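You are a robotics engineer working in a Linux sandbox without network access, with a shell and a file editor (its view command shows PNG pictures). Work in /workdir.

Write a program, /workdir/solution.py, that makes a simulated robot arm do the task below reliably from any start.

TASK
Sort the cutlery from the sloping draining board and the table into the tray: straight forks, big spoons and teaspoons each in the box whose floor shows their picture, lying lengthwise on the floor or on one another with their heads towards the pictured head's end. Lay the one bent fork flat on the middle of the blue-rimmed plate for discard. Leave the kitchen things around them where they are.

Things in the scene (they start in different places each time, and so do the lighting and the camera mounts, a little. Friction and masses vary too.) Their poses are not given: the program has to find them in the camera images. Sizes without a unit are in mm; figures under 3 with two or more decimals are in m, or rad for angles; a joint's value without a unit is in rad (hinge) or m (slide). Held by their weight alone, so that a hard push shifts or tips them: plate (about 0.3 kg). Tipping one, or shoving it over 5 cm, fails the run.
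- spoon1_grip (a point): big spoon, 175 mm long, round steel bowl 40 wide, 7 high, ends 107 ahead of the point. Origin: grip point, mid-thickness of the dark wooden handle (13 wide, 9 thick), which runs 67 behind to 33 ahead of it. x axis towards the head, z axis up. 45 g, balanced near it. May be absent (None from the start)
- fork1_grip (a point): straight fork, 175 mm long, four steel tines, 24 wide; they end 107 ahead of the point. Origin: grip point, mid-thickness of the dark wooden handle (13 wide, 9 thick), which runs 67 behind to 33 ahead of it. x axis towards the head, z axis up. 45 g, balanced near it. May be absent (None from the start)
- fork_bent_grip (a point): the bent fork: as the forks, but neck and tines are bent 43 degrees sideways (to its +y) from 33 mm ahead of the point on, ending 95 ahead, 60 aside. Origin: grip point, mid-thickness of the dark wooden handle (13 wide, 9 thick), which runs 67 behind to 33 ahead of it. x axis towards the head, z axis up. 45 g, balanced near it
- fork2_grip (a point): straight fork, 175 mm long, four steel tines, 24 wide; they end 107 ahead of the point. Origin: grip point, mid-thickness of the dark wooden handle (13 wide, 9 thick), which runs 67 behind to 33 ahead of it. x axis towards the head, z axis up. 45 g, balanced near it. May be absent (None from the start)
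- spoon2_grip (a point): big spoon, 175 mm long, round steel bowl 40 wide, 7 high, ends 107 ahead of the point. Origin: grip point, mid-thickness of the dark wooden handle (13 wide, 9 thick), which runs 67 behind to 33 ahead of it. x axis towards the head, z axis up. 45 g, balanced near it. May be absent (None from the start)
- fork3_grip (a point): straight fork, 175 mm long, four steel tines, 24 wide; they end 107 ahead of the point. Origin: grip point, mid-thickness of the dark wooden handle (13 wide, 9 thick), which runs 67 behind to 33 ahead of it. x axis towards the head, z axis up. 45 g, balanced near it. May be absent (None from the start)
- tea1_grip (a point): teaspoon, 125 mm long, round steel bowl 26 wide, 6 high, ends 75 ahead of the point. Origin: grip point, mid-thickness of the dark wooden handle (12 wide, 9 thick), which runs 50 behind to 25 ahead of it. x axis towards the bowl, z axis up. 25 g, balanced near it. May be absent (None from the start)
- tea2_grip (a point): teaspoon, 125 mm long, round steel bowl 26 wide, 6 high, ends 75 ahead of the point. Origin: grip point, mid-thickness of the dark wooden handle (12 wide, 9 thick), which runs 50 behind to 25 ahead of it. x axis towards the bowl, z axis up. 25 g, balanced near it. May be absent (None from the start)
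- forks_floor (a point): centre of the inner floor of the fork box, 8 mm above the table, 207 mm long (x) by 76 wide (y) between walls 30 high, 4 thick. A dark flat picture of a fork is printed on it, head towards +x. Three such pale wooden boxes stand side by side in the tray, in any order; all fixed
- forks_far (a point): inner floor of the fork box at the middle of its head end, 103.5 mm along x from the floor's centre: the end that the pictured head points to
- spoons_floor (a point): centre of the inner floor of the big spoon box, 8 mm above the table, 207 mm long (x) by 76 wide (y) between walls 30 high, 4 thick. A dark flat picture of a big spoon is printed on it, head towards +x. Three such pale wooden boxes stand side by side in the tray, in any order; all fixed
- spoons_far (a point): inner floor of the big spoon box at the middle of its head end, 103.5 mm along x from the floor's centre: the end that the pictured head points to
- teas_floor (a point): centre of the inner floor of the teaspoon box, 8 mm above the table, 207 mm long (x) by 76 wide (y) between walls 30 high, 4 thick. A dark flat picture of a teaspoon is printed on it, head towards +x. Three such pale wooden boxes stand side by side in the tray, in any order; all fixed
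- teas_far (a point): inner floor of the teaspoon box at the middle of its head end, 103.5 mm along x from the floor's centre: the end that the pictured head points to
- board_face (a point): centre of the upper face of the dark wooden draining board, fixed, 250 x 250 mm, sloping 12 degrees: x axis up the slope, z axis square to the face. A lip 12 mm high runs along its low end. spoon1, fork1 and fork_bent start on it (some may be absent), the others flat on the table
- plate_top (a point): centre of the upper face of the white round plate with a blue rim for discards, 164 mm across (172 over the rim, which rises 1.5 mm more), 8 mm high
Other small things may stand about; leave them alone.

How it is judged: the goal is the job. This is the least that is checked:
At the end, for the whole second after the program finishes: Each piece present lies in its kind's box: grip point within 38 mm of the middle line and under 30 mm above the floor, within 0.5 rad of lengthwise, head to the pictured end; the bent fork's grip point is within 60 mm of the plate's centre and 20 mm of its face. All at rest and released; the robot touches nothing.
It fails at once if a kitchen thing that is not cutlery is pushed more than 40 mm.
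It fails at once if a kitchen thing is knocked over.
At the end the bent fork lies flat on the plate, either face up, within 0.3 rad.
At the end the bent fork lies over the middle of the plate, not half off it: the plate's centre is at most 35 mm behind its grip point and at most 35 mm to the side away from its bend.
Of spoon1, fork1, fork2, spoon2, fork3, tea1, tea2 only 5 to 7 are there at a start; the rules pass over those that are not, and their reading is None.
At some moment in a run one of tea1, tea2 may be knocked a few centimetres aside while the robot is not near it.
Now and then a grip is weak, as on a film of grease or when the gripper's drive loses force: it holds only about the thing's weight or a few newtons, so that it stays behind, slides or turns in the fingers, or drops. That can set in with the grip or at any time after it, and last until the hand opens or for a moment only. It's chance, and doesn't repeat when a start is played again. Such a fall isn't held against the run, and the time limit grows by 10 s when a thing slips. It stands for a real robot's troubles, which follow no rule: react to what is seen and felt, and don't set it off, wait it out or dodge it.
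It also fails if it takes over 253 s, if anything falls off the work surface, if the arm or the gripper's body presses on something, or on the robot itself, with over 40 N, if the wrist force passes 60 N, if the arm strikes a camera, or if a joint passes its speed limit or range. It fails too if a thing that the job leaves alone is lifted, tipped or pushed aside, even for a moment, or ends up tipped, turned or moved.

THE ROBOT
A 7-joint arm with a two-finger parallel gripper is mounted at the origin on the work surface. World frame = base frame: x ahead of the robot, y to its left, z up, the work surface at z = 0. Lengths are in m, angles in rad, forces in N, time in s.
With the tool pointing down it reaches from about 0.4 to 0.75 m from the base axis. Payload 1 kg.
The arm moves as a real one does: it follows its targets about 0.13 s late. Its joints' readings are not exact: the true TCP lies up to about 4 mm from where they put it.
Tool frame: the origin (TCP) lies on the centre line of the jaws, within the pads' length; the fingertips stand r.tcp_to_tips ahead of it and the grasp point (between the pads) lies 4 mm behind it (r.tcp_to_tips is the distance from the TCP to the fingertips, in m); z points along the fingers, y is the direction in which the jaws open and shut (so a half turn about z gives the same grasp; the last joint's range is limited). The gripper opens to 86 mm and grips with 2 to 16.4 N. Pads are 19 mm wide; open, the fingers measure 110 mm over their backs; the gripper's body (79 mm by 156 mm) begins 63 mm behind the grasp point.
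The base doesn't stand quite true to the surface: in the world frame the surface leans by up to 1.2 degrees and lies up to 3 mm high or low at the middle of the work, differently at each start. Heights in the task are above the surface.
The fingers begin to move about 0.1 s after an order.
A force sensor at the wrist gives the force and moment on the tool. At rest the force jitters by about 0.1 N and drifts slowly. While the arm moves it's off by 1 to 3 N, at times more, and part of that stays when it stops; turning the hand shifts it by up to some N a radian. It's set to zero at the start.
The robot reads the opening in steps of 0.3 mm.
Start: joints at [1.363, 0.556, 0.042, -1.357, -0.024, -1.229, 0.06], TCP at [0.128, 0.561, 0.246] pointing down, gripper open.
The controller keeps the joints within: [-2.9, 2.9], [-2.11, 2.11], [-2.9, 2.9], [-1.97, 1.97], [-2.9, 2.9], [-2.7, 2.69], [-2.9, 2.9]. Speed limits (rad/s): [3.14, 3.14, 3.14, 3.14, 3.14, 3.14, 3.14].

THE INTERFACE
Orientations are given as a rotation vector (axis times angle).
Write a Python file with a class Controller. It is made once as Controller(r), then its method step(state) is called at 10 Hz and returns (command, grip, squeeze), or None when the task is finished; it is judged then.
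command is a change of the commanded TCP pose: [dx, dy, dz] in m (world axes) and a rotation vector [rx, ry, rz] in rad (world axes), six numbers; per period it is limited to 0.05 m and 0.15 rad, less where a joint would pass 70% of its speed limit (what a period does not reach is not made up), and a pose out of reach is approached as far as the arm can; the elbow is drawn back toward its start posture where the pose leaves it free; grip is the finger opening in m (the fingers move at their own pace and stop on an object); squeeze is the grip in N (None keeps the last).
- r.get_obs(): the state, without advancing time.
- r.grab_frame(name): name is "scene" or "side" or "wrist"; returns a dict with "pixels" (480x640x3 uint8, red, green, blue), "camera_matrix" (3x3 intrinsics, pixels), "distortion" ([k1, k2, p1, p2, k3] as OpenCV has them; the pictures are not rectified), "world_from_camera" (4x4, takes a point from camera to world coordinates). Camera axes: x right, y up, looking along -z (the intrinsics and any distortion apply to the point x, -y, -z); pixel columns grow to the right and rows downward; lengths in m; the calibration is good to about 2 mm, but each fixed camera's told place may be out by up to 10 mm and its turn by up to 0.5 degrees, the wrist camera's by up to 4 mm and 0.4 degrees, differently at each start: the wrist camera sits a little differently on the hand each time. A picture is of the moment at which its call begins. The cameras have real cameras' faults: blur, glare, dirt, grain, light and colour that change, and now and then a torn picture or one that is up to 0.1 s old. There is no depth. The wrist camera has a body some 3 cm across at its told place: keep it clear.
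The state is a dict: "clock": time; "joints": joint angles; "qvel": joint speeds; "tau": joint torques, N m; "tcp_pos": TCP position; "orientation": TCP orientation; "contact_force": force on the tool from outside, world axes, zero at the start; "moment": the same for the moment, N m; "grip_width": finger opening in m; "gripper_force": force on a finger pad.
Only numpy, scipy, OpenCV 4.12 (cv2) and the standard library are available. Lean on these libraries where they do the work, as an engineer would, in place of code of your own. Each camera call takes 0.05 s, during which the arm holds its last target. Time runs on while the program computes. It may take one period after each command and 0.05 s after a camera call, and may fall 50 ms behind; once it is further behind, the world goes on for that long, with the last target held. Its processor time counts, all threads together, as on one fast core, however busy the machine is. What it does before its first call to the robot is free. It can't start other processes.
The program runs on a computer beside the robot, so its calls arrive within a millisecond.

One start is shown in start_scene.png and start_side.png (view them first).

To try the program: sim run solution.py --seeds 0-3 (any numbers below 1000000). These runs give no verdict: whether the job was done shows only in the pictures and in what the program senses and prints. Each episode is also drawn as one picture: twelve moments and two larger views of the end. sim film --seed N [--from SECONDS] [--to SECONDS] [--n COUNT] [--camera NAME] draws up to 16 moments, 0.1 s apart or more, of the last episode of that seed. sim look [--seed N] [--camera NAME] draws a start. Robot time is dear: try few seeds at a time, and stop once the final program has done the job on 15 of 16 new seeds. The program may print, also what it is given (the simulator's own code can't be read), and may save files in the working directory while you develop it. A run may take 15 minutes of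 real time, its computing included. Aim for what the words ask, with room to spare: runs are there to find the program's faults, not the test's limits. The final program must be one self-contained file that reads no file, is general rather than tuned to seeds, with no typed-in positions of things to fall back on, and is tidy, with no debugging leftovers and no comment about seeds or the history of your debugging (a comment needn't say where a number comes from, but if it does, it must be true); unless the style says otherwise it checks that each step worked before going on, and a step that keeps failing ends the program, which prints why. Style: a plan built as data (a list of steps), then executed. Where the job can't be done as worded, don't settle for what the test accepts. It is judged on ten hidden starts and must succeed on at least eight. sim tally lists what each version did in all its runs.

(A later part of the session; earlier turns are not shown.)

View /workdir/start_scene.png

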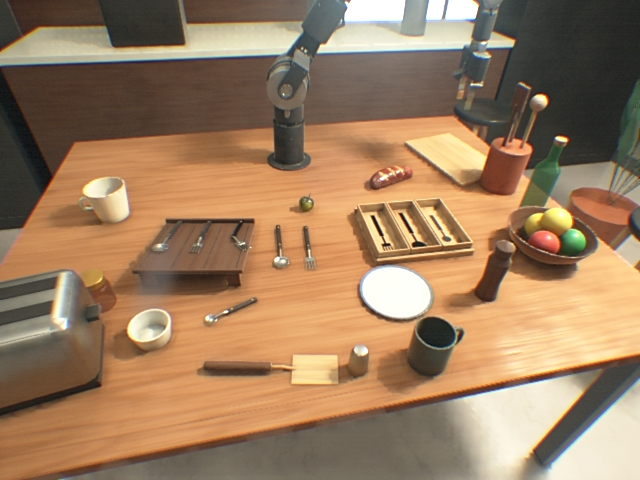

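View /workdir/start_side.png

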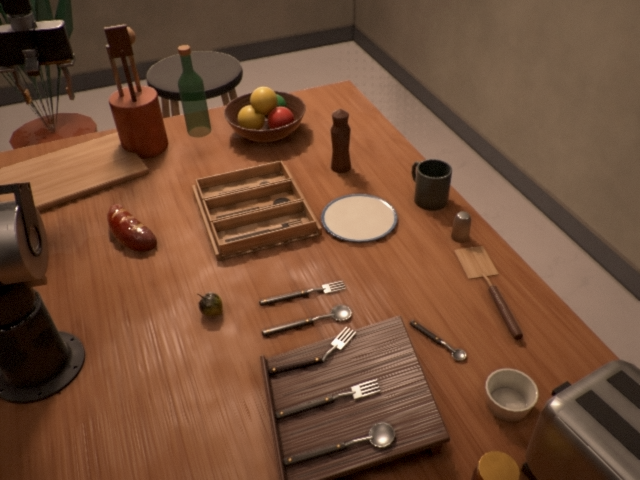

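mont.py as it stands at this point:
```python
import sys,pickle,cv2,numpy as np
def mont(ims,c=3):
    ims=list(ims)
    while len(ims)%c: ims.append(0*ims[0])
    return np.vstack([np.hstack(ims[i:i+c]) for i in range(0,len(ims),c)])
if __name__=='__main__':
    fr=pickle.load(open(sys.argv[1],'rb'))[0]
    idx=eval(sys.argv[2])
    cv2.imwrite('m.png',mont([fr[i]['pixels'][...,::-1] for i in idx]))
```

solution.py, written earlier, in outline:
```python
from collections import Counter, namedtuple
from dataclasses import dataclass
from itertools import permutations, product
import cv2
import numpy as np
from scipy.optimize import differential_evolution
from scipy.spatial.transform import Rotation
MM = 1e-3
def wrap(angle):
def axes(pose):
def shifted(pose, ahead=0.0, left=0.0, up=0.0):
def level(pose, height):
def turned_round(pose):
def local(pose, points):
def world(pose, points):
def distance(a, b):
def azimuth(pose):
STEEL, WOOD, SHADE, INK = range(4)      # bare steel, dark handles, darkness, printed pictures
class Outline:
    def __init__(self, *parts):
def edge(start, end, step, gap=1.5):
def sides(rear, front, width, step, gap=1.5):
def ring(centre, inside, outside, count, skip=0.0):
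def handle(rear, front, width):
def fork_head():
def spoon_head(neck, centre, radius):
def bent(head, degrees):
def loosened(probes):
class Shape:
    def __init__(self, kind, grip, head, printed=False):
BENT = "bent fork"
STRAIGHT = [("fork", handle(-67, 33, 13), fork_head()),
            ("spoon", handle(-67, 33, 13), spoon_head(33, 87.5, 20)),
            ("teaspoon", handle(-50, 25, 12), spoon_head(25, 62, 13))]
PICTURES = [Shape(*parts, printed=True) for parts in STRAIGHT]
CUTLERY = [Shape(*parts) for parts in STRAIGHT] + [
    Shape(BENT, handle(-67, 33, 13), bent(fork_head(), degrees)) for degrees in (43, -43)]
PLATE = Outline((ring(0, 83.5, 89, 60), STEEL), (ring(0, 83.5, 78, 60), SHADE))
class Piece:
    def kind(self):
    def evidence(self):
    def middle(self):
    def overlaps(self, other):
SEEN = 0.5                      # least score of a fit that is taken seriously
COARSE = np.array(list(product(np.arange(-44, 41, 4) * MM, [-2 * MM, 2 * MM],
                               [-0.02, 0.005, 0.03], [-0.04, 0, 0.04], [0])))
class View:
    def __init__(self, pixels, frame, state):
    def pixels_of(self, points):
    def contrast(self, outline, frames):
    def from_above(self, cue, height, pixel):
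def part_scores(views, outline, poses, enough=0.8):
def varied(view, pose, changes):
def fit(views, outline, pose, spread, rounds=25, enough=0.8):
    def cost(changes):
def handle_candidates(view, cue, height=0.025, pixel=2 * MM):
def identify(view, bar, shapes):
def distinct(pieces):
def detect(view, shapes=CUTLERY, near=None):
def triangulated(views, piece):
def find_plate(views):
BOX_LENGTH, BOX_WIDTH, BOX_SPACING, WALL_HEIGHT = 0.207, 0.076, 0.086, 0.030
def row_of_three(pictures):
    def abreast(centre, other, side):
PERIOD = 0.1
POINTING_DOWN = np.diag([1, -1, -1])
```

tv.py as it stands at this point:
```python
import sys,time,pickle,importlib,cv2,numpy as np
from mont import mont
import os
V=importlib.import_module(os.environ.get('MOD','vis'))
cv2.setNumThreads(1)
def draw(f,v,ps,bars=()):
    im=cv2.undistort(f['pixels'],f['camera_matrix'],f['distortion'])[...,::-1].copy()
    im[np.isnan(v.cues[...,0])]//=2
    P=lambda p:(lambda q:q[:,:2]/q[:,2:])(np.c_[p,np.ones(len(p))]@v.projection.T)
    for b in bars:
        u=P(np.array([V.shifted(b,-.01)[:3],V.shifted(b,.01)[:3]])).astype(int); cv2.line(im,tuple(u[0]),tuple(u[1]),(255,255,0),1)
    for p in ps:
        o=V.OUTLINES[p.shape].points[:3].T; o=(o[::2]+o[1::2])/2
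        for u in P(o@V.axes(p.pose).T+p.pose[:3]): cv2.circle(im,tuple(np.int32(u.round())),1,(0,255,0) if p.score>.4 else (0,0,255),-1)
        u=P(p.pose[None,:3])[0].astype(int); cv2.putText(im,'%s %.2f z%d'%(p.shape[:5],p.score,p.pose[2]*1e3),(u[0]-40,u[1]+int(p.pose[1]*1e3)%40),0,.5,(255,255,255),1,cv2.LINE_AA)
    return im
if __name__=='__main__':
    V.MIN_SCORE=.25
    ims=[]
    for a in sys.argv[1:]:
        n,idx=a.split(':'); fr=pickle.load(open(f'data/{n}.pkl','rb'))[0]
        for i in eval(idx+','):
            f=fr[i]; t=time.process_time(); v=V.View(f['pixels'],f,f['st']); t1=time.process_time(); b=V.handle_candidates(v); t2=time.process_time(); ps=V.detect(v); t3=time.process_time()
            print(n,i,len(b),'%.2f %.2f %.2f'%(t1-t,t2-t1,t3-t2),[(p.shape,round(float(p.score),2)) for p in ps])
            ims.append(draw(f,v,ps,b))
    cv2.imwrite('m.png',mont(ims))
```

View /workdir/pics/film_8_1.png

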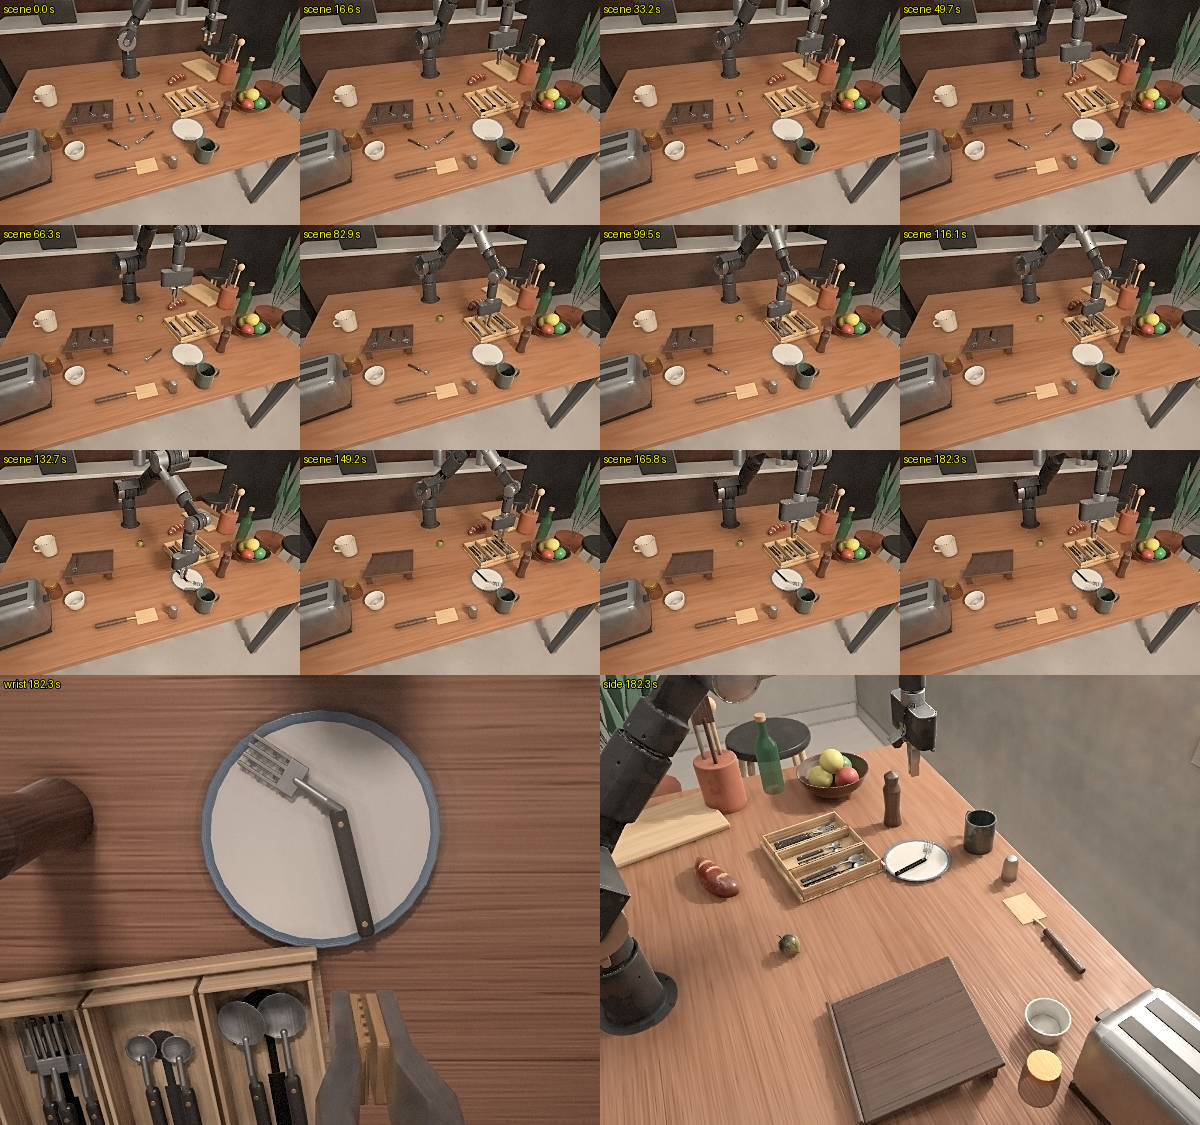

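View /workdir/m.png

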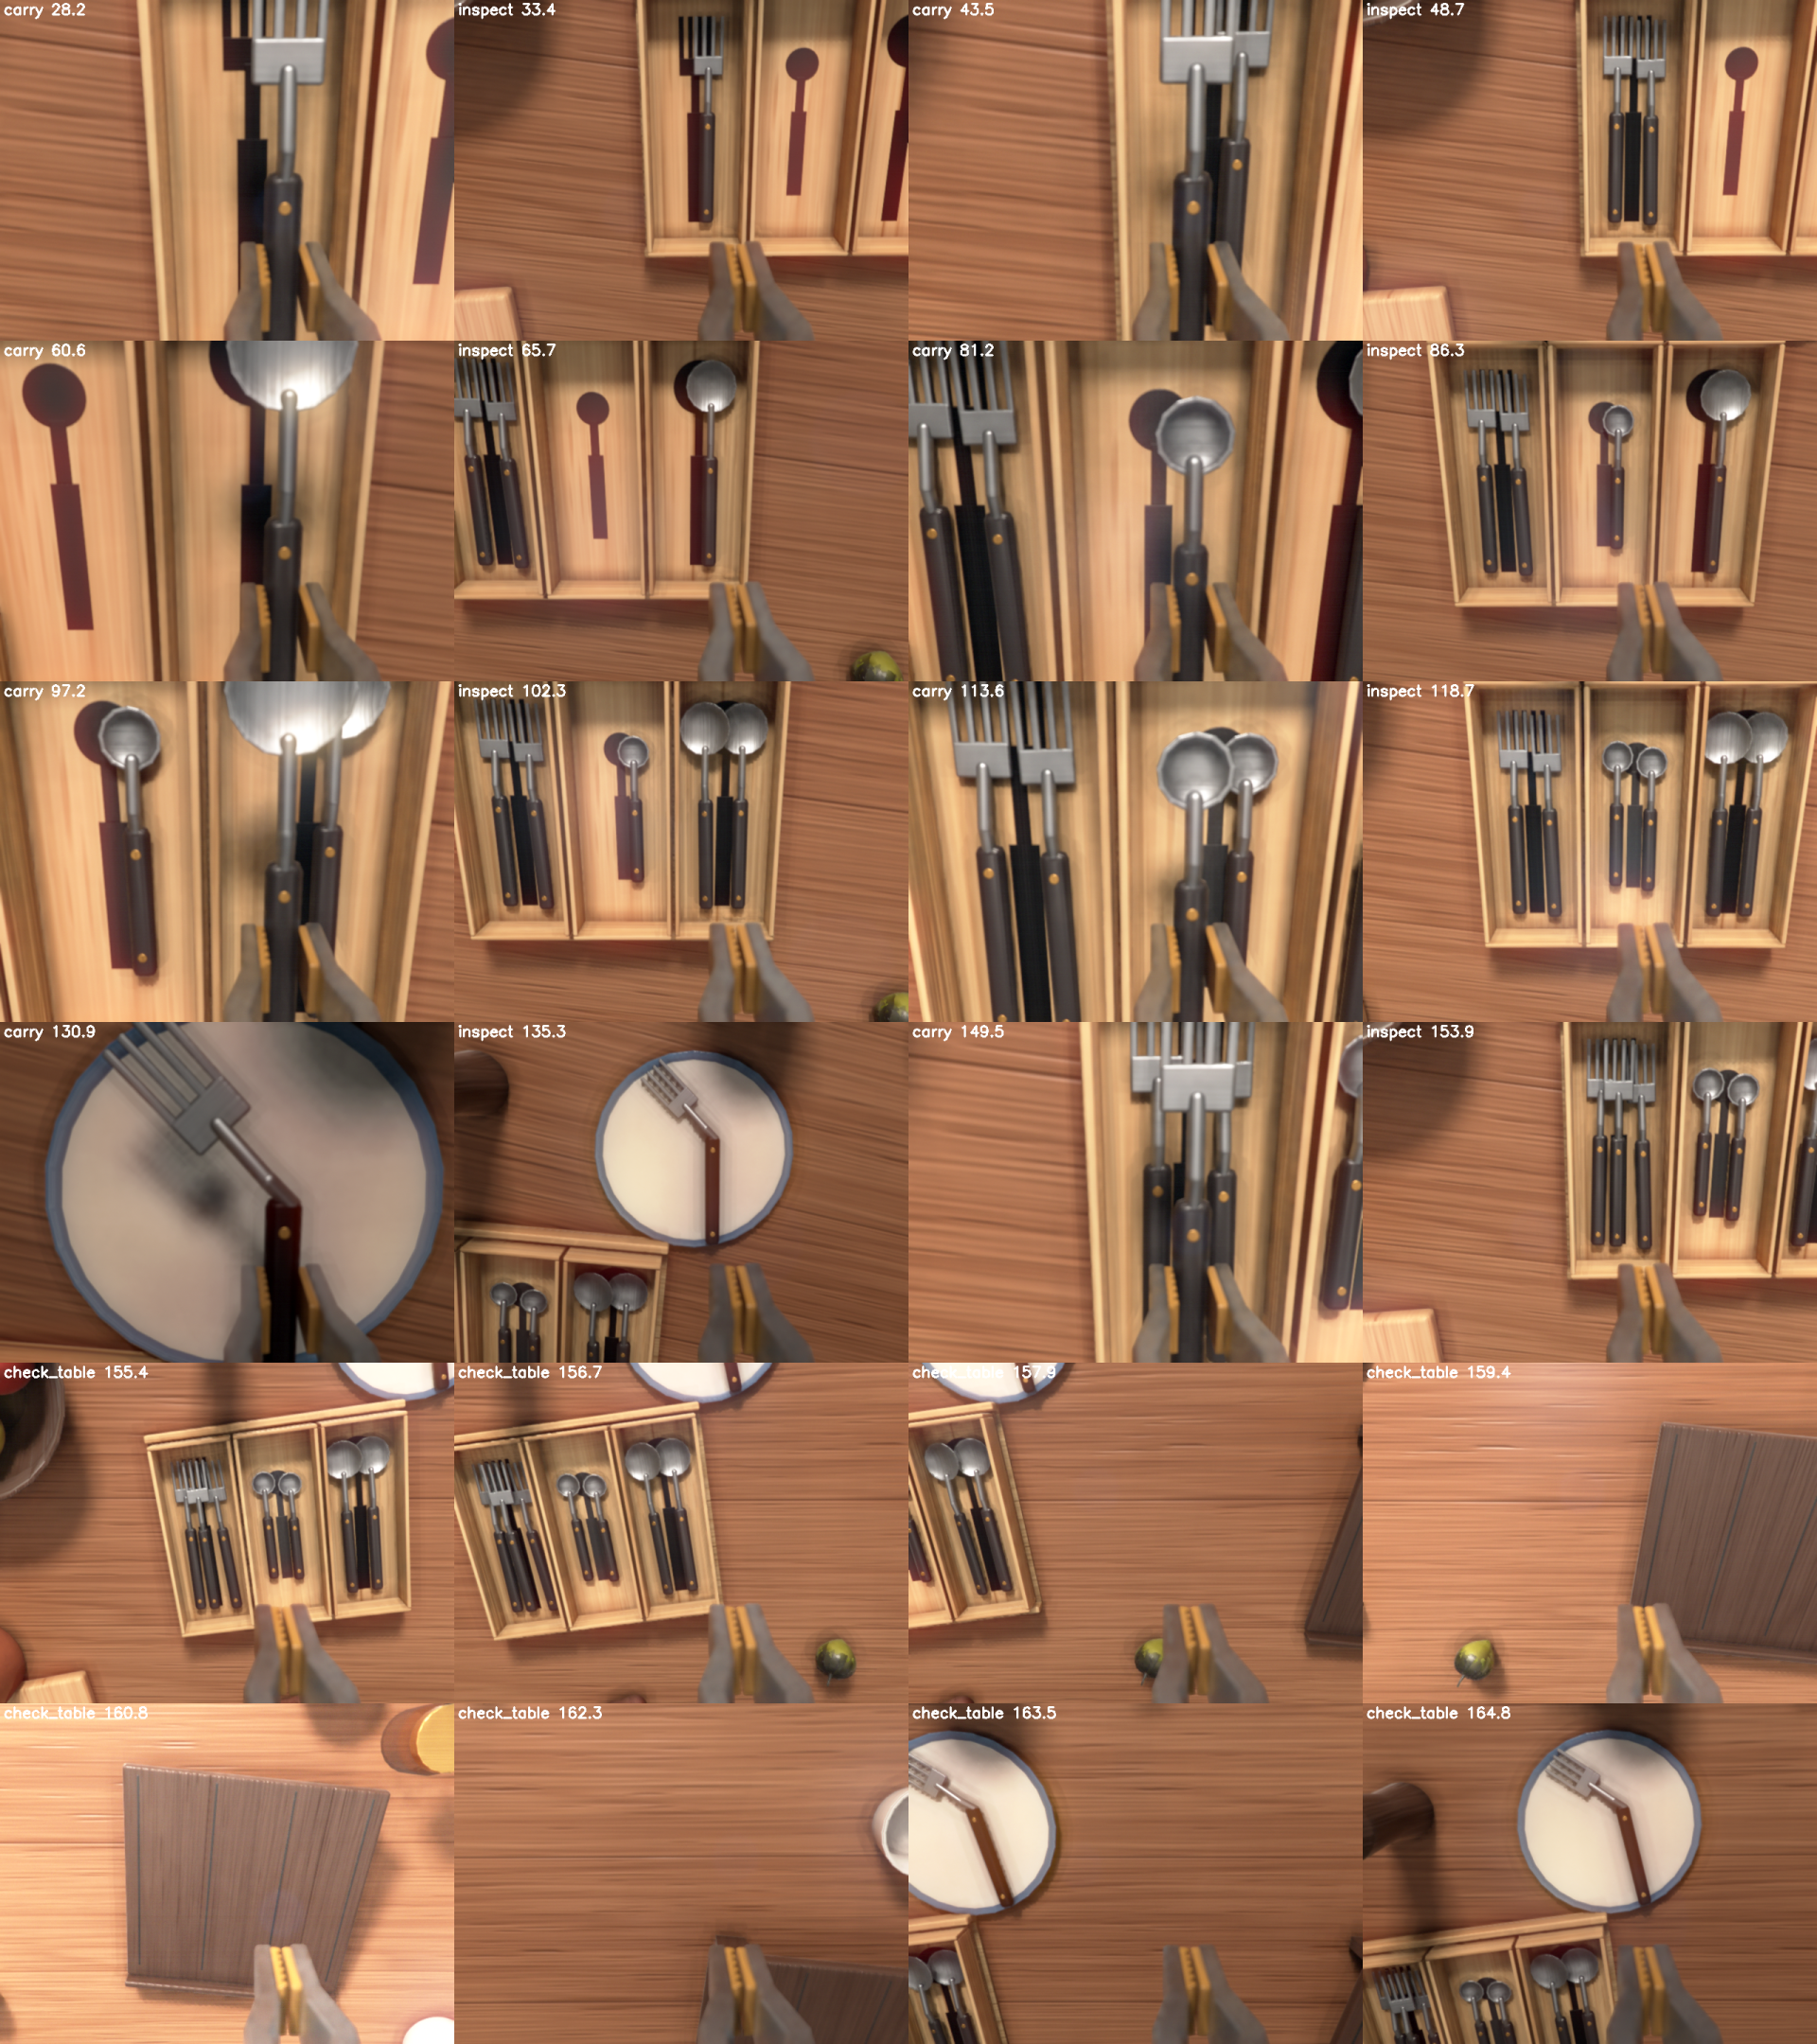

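```bash
cd /workdir; cat > tv.py <<'E'
import sys,time,pickle,importlib,cv2,numpy as np
from mont import mont
import solution as V, ld
cv2.setNumThreads(1)
def draw(f,v,ps,bars=()):
    im=cv2.undistort(f['pixels'],f['camera_matrix'],f['distortion'])[...,::-1].copy()
    im[np.isnan(v.cues[...,0])]//=2
    P=v.pixels_of
    for b in bars:
        u=P(np.array([V.shifted(b,-.01)[:3],V.shifted(b,.01)[:3]])).astype(int); cv2.line(im,tuple(u[0]),tuple(u[1]),(255,255,0),1)
    for p in ps:
        for u in P(V.world(p.pose,p.shape.body)): cv2.circle(im,tuple(np.int32(u.round())),1,(0,255,0) if p.score>V.SEEN else (0,0,255),-1)
        u=P(p.pose[None,:3])[0].astype(int); cv2.putText(im,'%s %.2f z%d'%(p.kind[:5],p.score,p.pose[2]*1e3),(u[0]-40,u[1]+int(p.pose[1]*1e3)%60),0,.55,(255,255,255),1,cv2.LINE_AA)
    return im
def frames(a):
    n,idx=a.split(':')
    if len(n)==2:
        fr=pickle.load(open(f'data/{n}.pkl','rb'))[0]; return [fr[i] for i in eval(idx+',')]
    return [f for f in ld.load(n)[0] if eval(idx,dict(c=f['ctx'],t=f['st']['clock']))]
if __name__=='__main__':
    ims=[]
    for a in sys.argv[1:]:
        for f in frames(a):
            t=time.process_time(); v=V.View(f['pixels'],f,f['st']); b=V.handle_candidates(v,V.WOOD); t2=time.process_time(); ps=V.detect(v); t3=time.process_time()
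            print(a[:4],round(f['st']['clock'],1),len(b),'%.2f'%(t3-t2),[(p.kind,round(float(p.score),2),V.part_scores([v],p.shape.outline,p.pose)[0].round(1).tolist()) for p in ps])
            ims.append(draw(f,v,ps,b))
    cv2.imwrite('m.png',mont(ims))
E
OMP_NUM_THREADS=1 python3 tv.py "3d9f:3<t<13 or 65<t<66 or 135<t<136 or 155<t<157"
```

View /workdir/m.png

```text
3d9f 3.7 7 0.13 []
3d9f 5.0 10 0.18 [('fork', 0.95, [1.0, 1.0, 1.0]), ('fork', 0.92, [1.0, 1.0, 0.8999999761581421])]
3d9f 6.2 10 0.22 [('fork', 0.98, [1.0, 1.0, 1.0]), ('fork', 0.97, [1.0, 1.0, 1.0]), ('spoon', 0.93, [1.0, 1.0, 0.8999999761581421]), ('teaspoon', 0.58, [0.699999988079071, 0.6000000238418579, 0.6000000238418579])]
3d9f 8.3 10 0.24 [('fork', 0.96, [1.0, 1.0, 1.0]), ('spoon', 0.93, [1.0, 1.0, 0.8999999761581421]), ('fork', 0.9, [1.0, 1.0, 0.8999999761581421]), ('bent fork', 0.81, [0.8999999761581421, 0.800000011920929, 1.0]), ('spoon', 0.75, [0.699999988079071, 0.800000011920929, 0.8999999761581421])]
3d9f 9.7 10 0.23 [('spoon', 0.89, [1.0, 1.0, 0.8999999761581421]), ('spoon', 0.84, [0.800000011920929, 0.8999999761581421, 1.0]), ('bent fork', 0.81, [0.8999999761581421, 0.800000011920929, 1.0]), ('teaspoon', 0.6, [0.6000000238418579, 0.6000000238418579, 0.699999988079071])]
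3d9f 11.2 9 0.21 [('teaspoon', 0.94, [1.0, 1.0, 0.8999999761581421]), ('teaspoon', 0.92, [1.0, 1.0, 0.8999999761581421]), ('fork', 0.62, [0.6000000238418579, 0.8999999761581421, 0.800000011920929]), ('teaspoon', 0.65, [0.6000000238418579, 0.699999988079071, 0.800000011920929])]
3d9f 12.4 10 0.17 [('fork', 0.79, [0.800000011920929, 0.8999999761581421, 1.0]), ('teaspoon', 0.93, [1.0, 1.0, 0.8999999761581421])]
3d9f 65.7 5 0.12 [('spoon', 0.55, [0.8999999761581421, 0.5, 0.6000000238418579])]
3d9f 135.3 10 0.14 [('teaspoon', 0.44, [0.6000000238418579, 0.8999999761581421, 0.4000000059604645])]
3d9f 155.4 10 0.27 [('fork', 0.84, [1.0, 0.800000011920929, 0.8999999761581421]), ('fork', 0.7, [0.8999999761581421, 0.699999988079071, 0.8999999761581421]), ('fork', 0.68, [1.0, 0.800000011920929, 0.699999988079071]), ('teaspoon', 0.77, [1.0, 0.800000011920929, 0.800000011920929]), ('teaspoon', 0.53, [1.0, 0.5, 0.699999988079071]), ('fork', 0.42, [0.8999999761581421, 0.4000000059604645, 1.0])]
3d9f 156.7 10 0.22 [('fork', 0.85, [1.0, 0.800000011920929, 0.800000011920929]), ('spoon', 0.74, [1.0, 0.699999988079071, 0.800000011920929]), ('teaspoon', 0.85, [1.0, 0.800000011920929, 0.8999999761581421]), ('spoon', 0.48, [0.8999999761581421, 0.5, 0.8999999761581421]), ('teaspoon', 0.53, [0.800000011920929, 0.5, 0.699999988079071])]
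```

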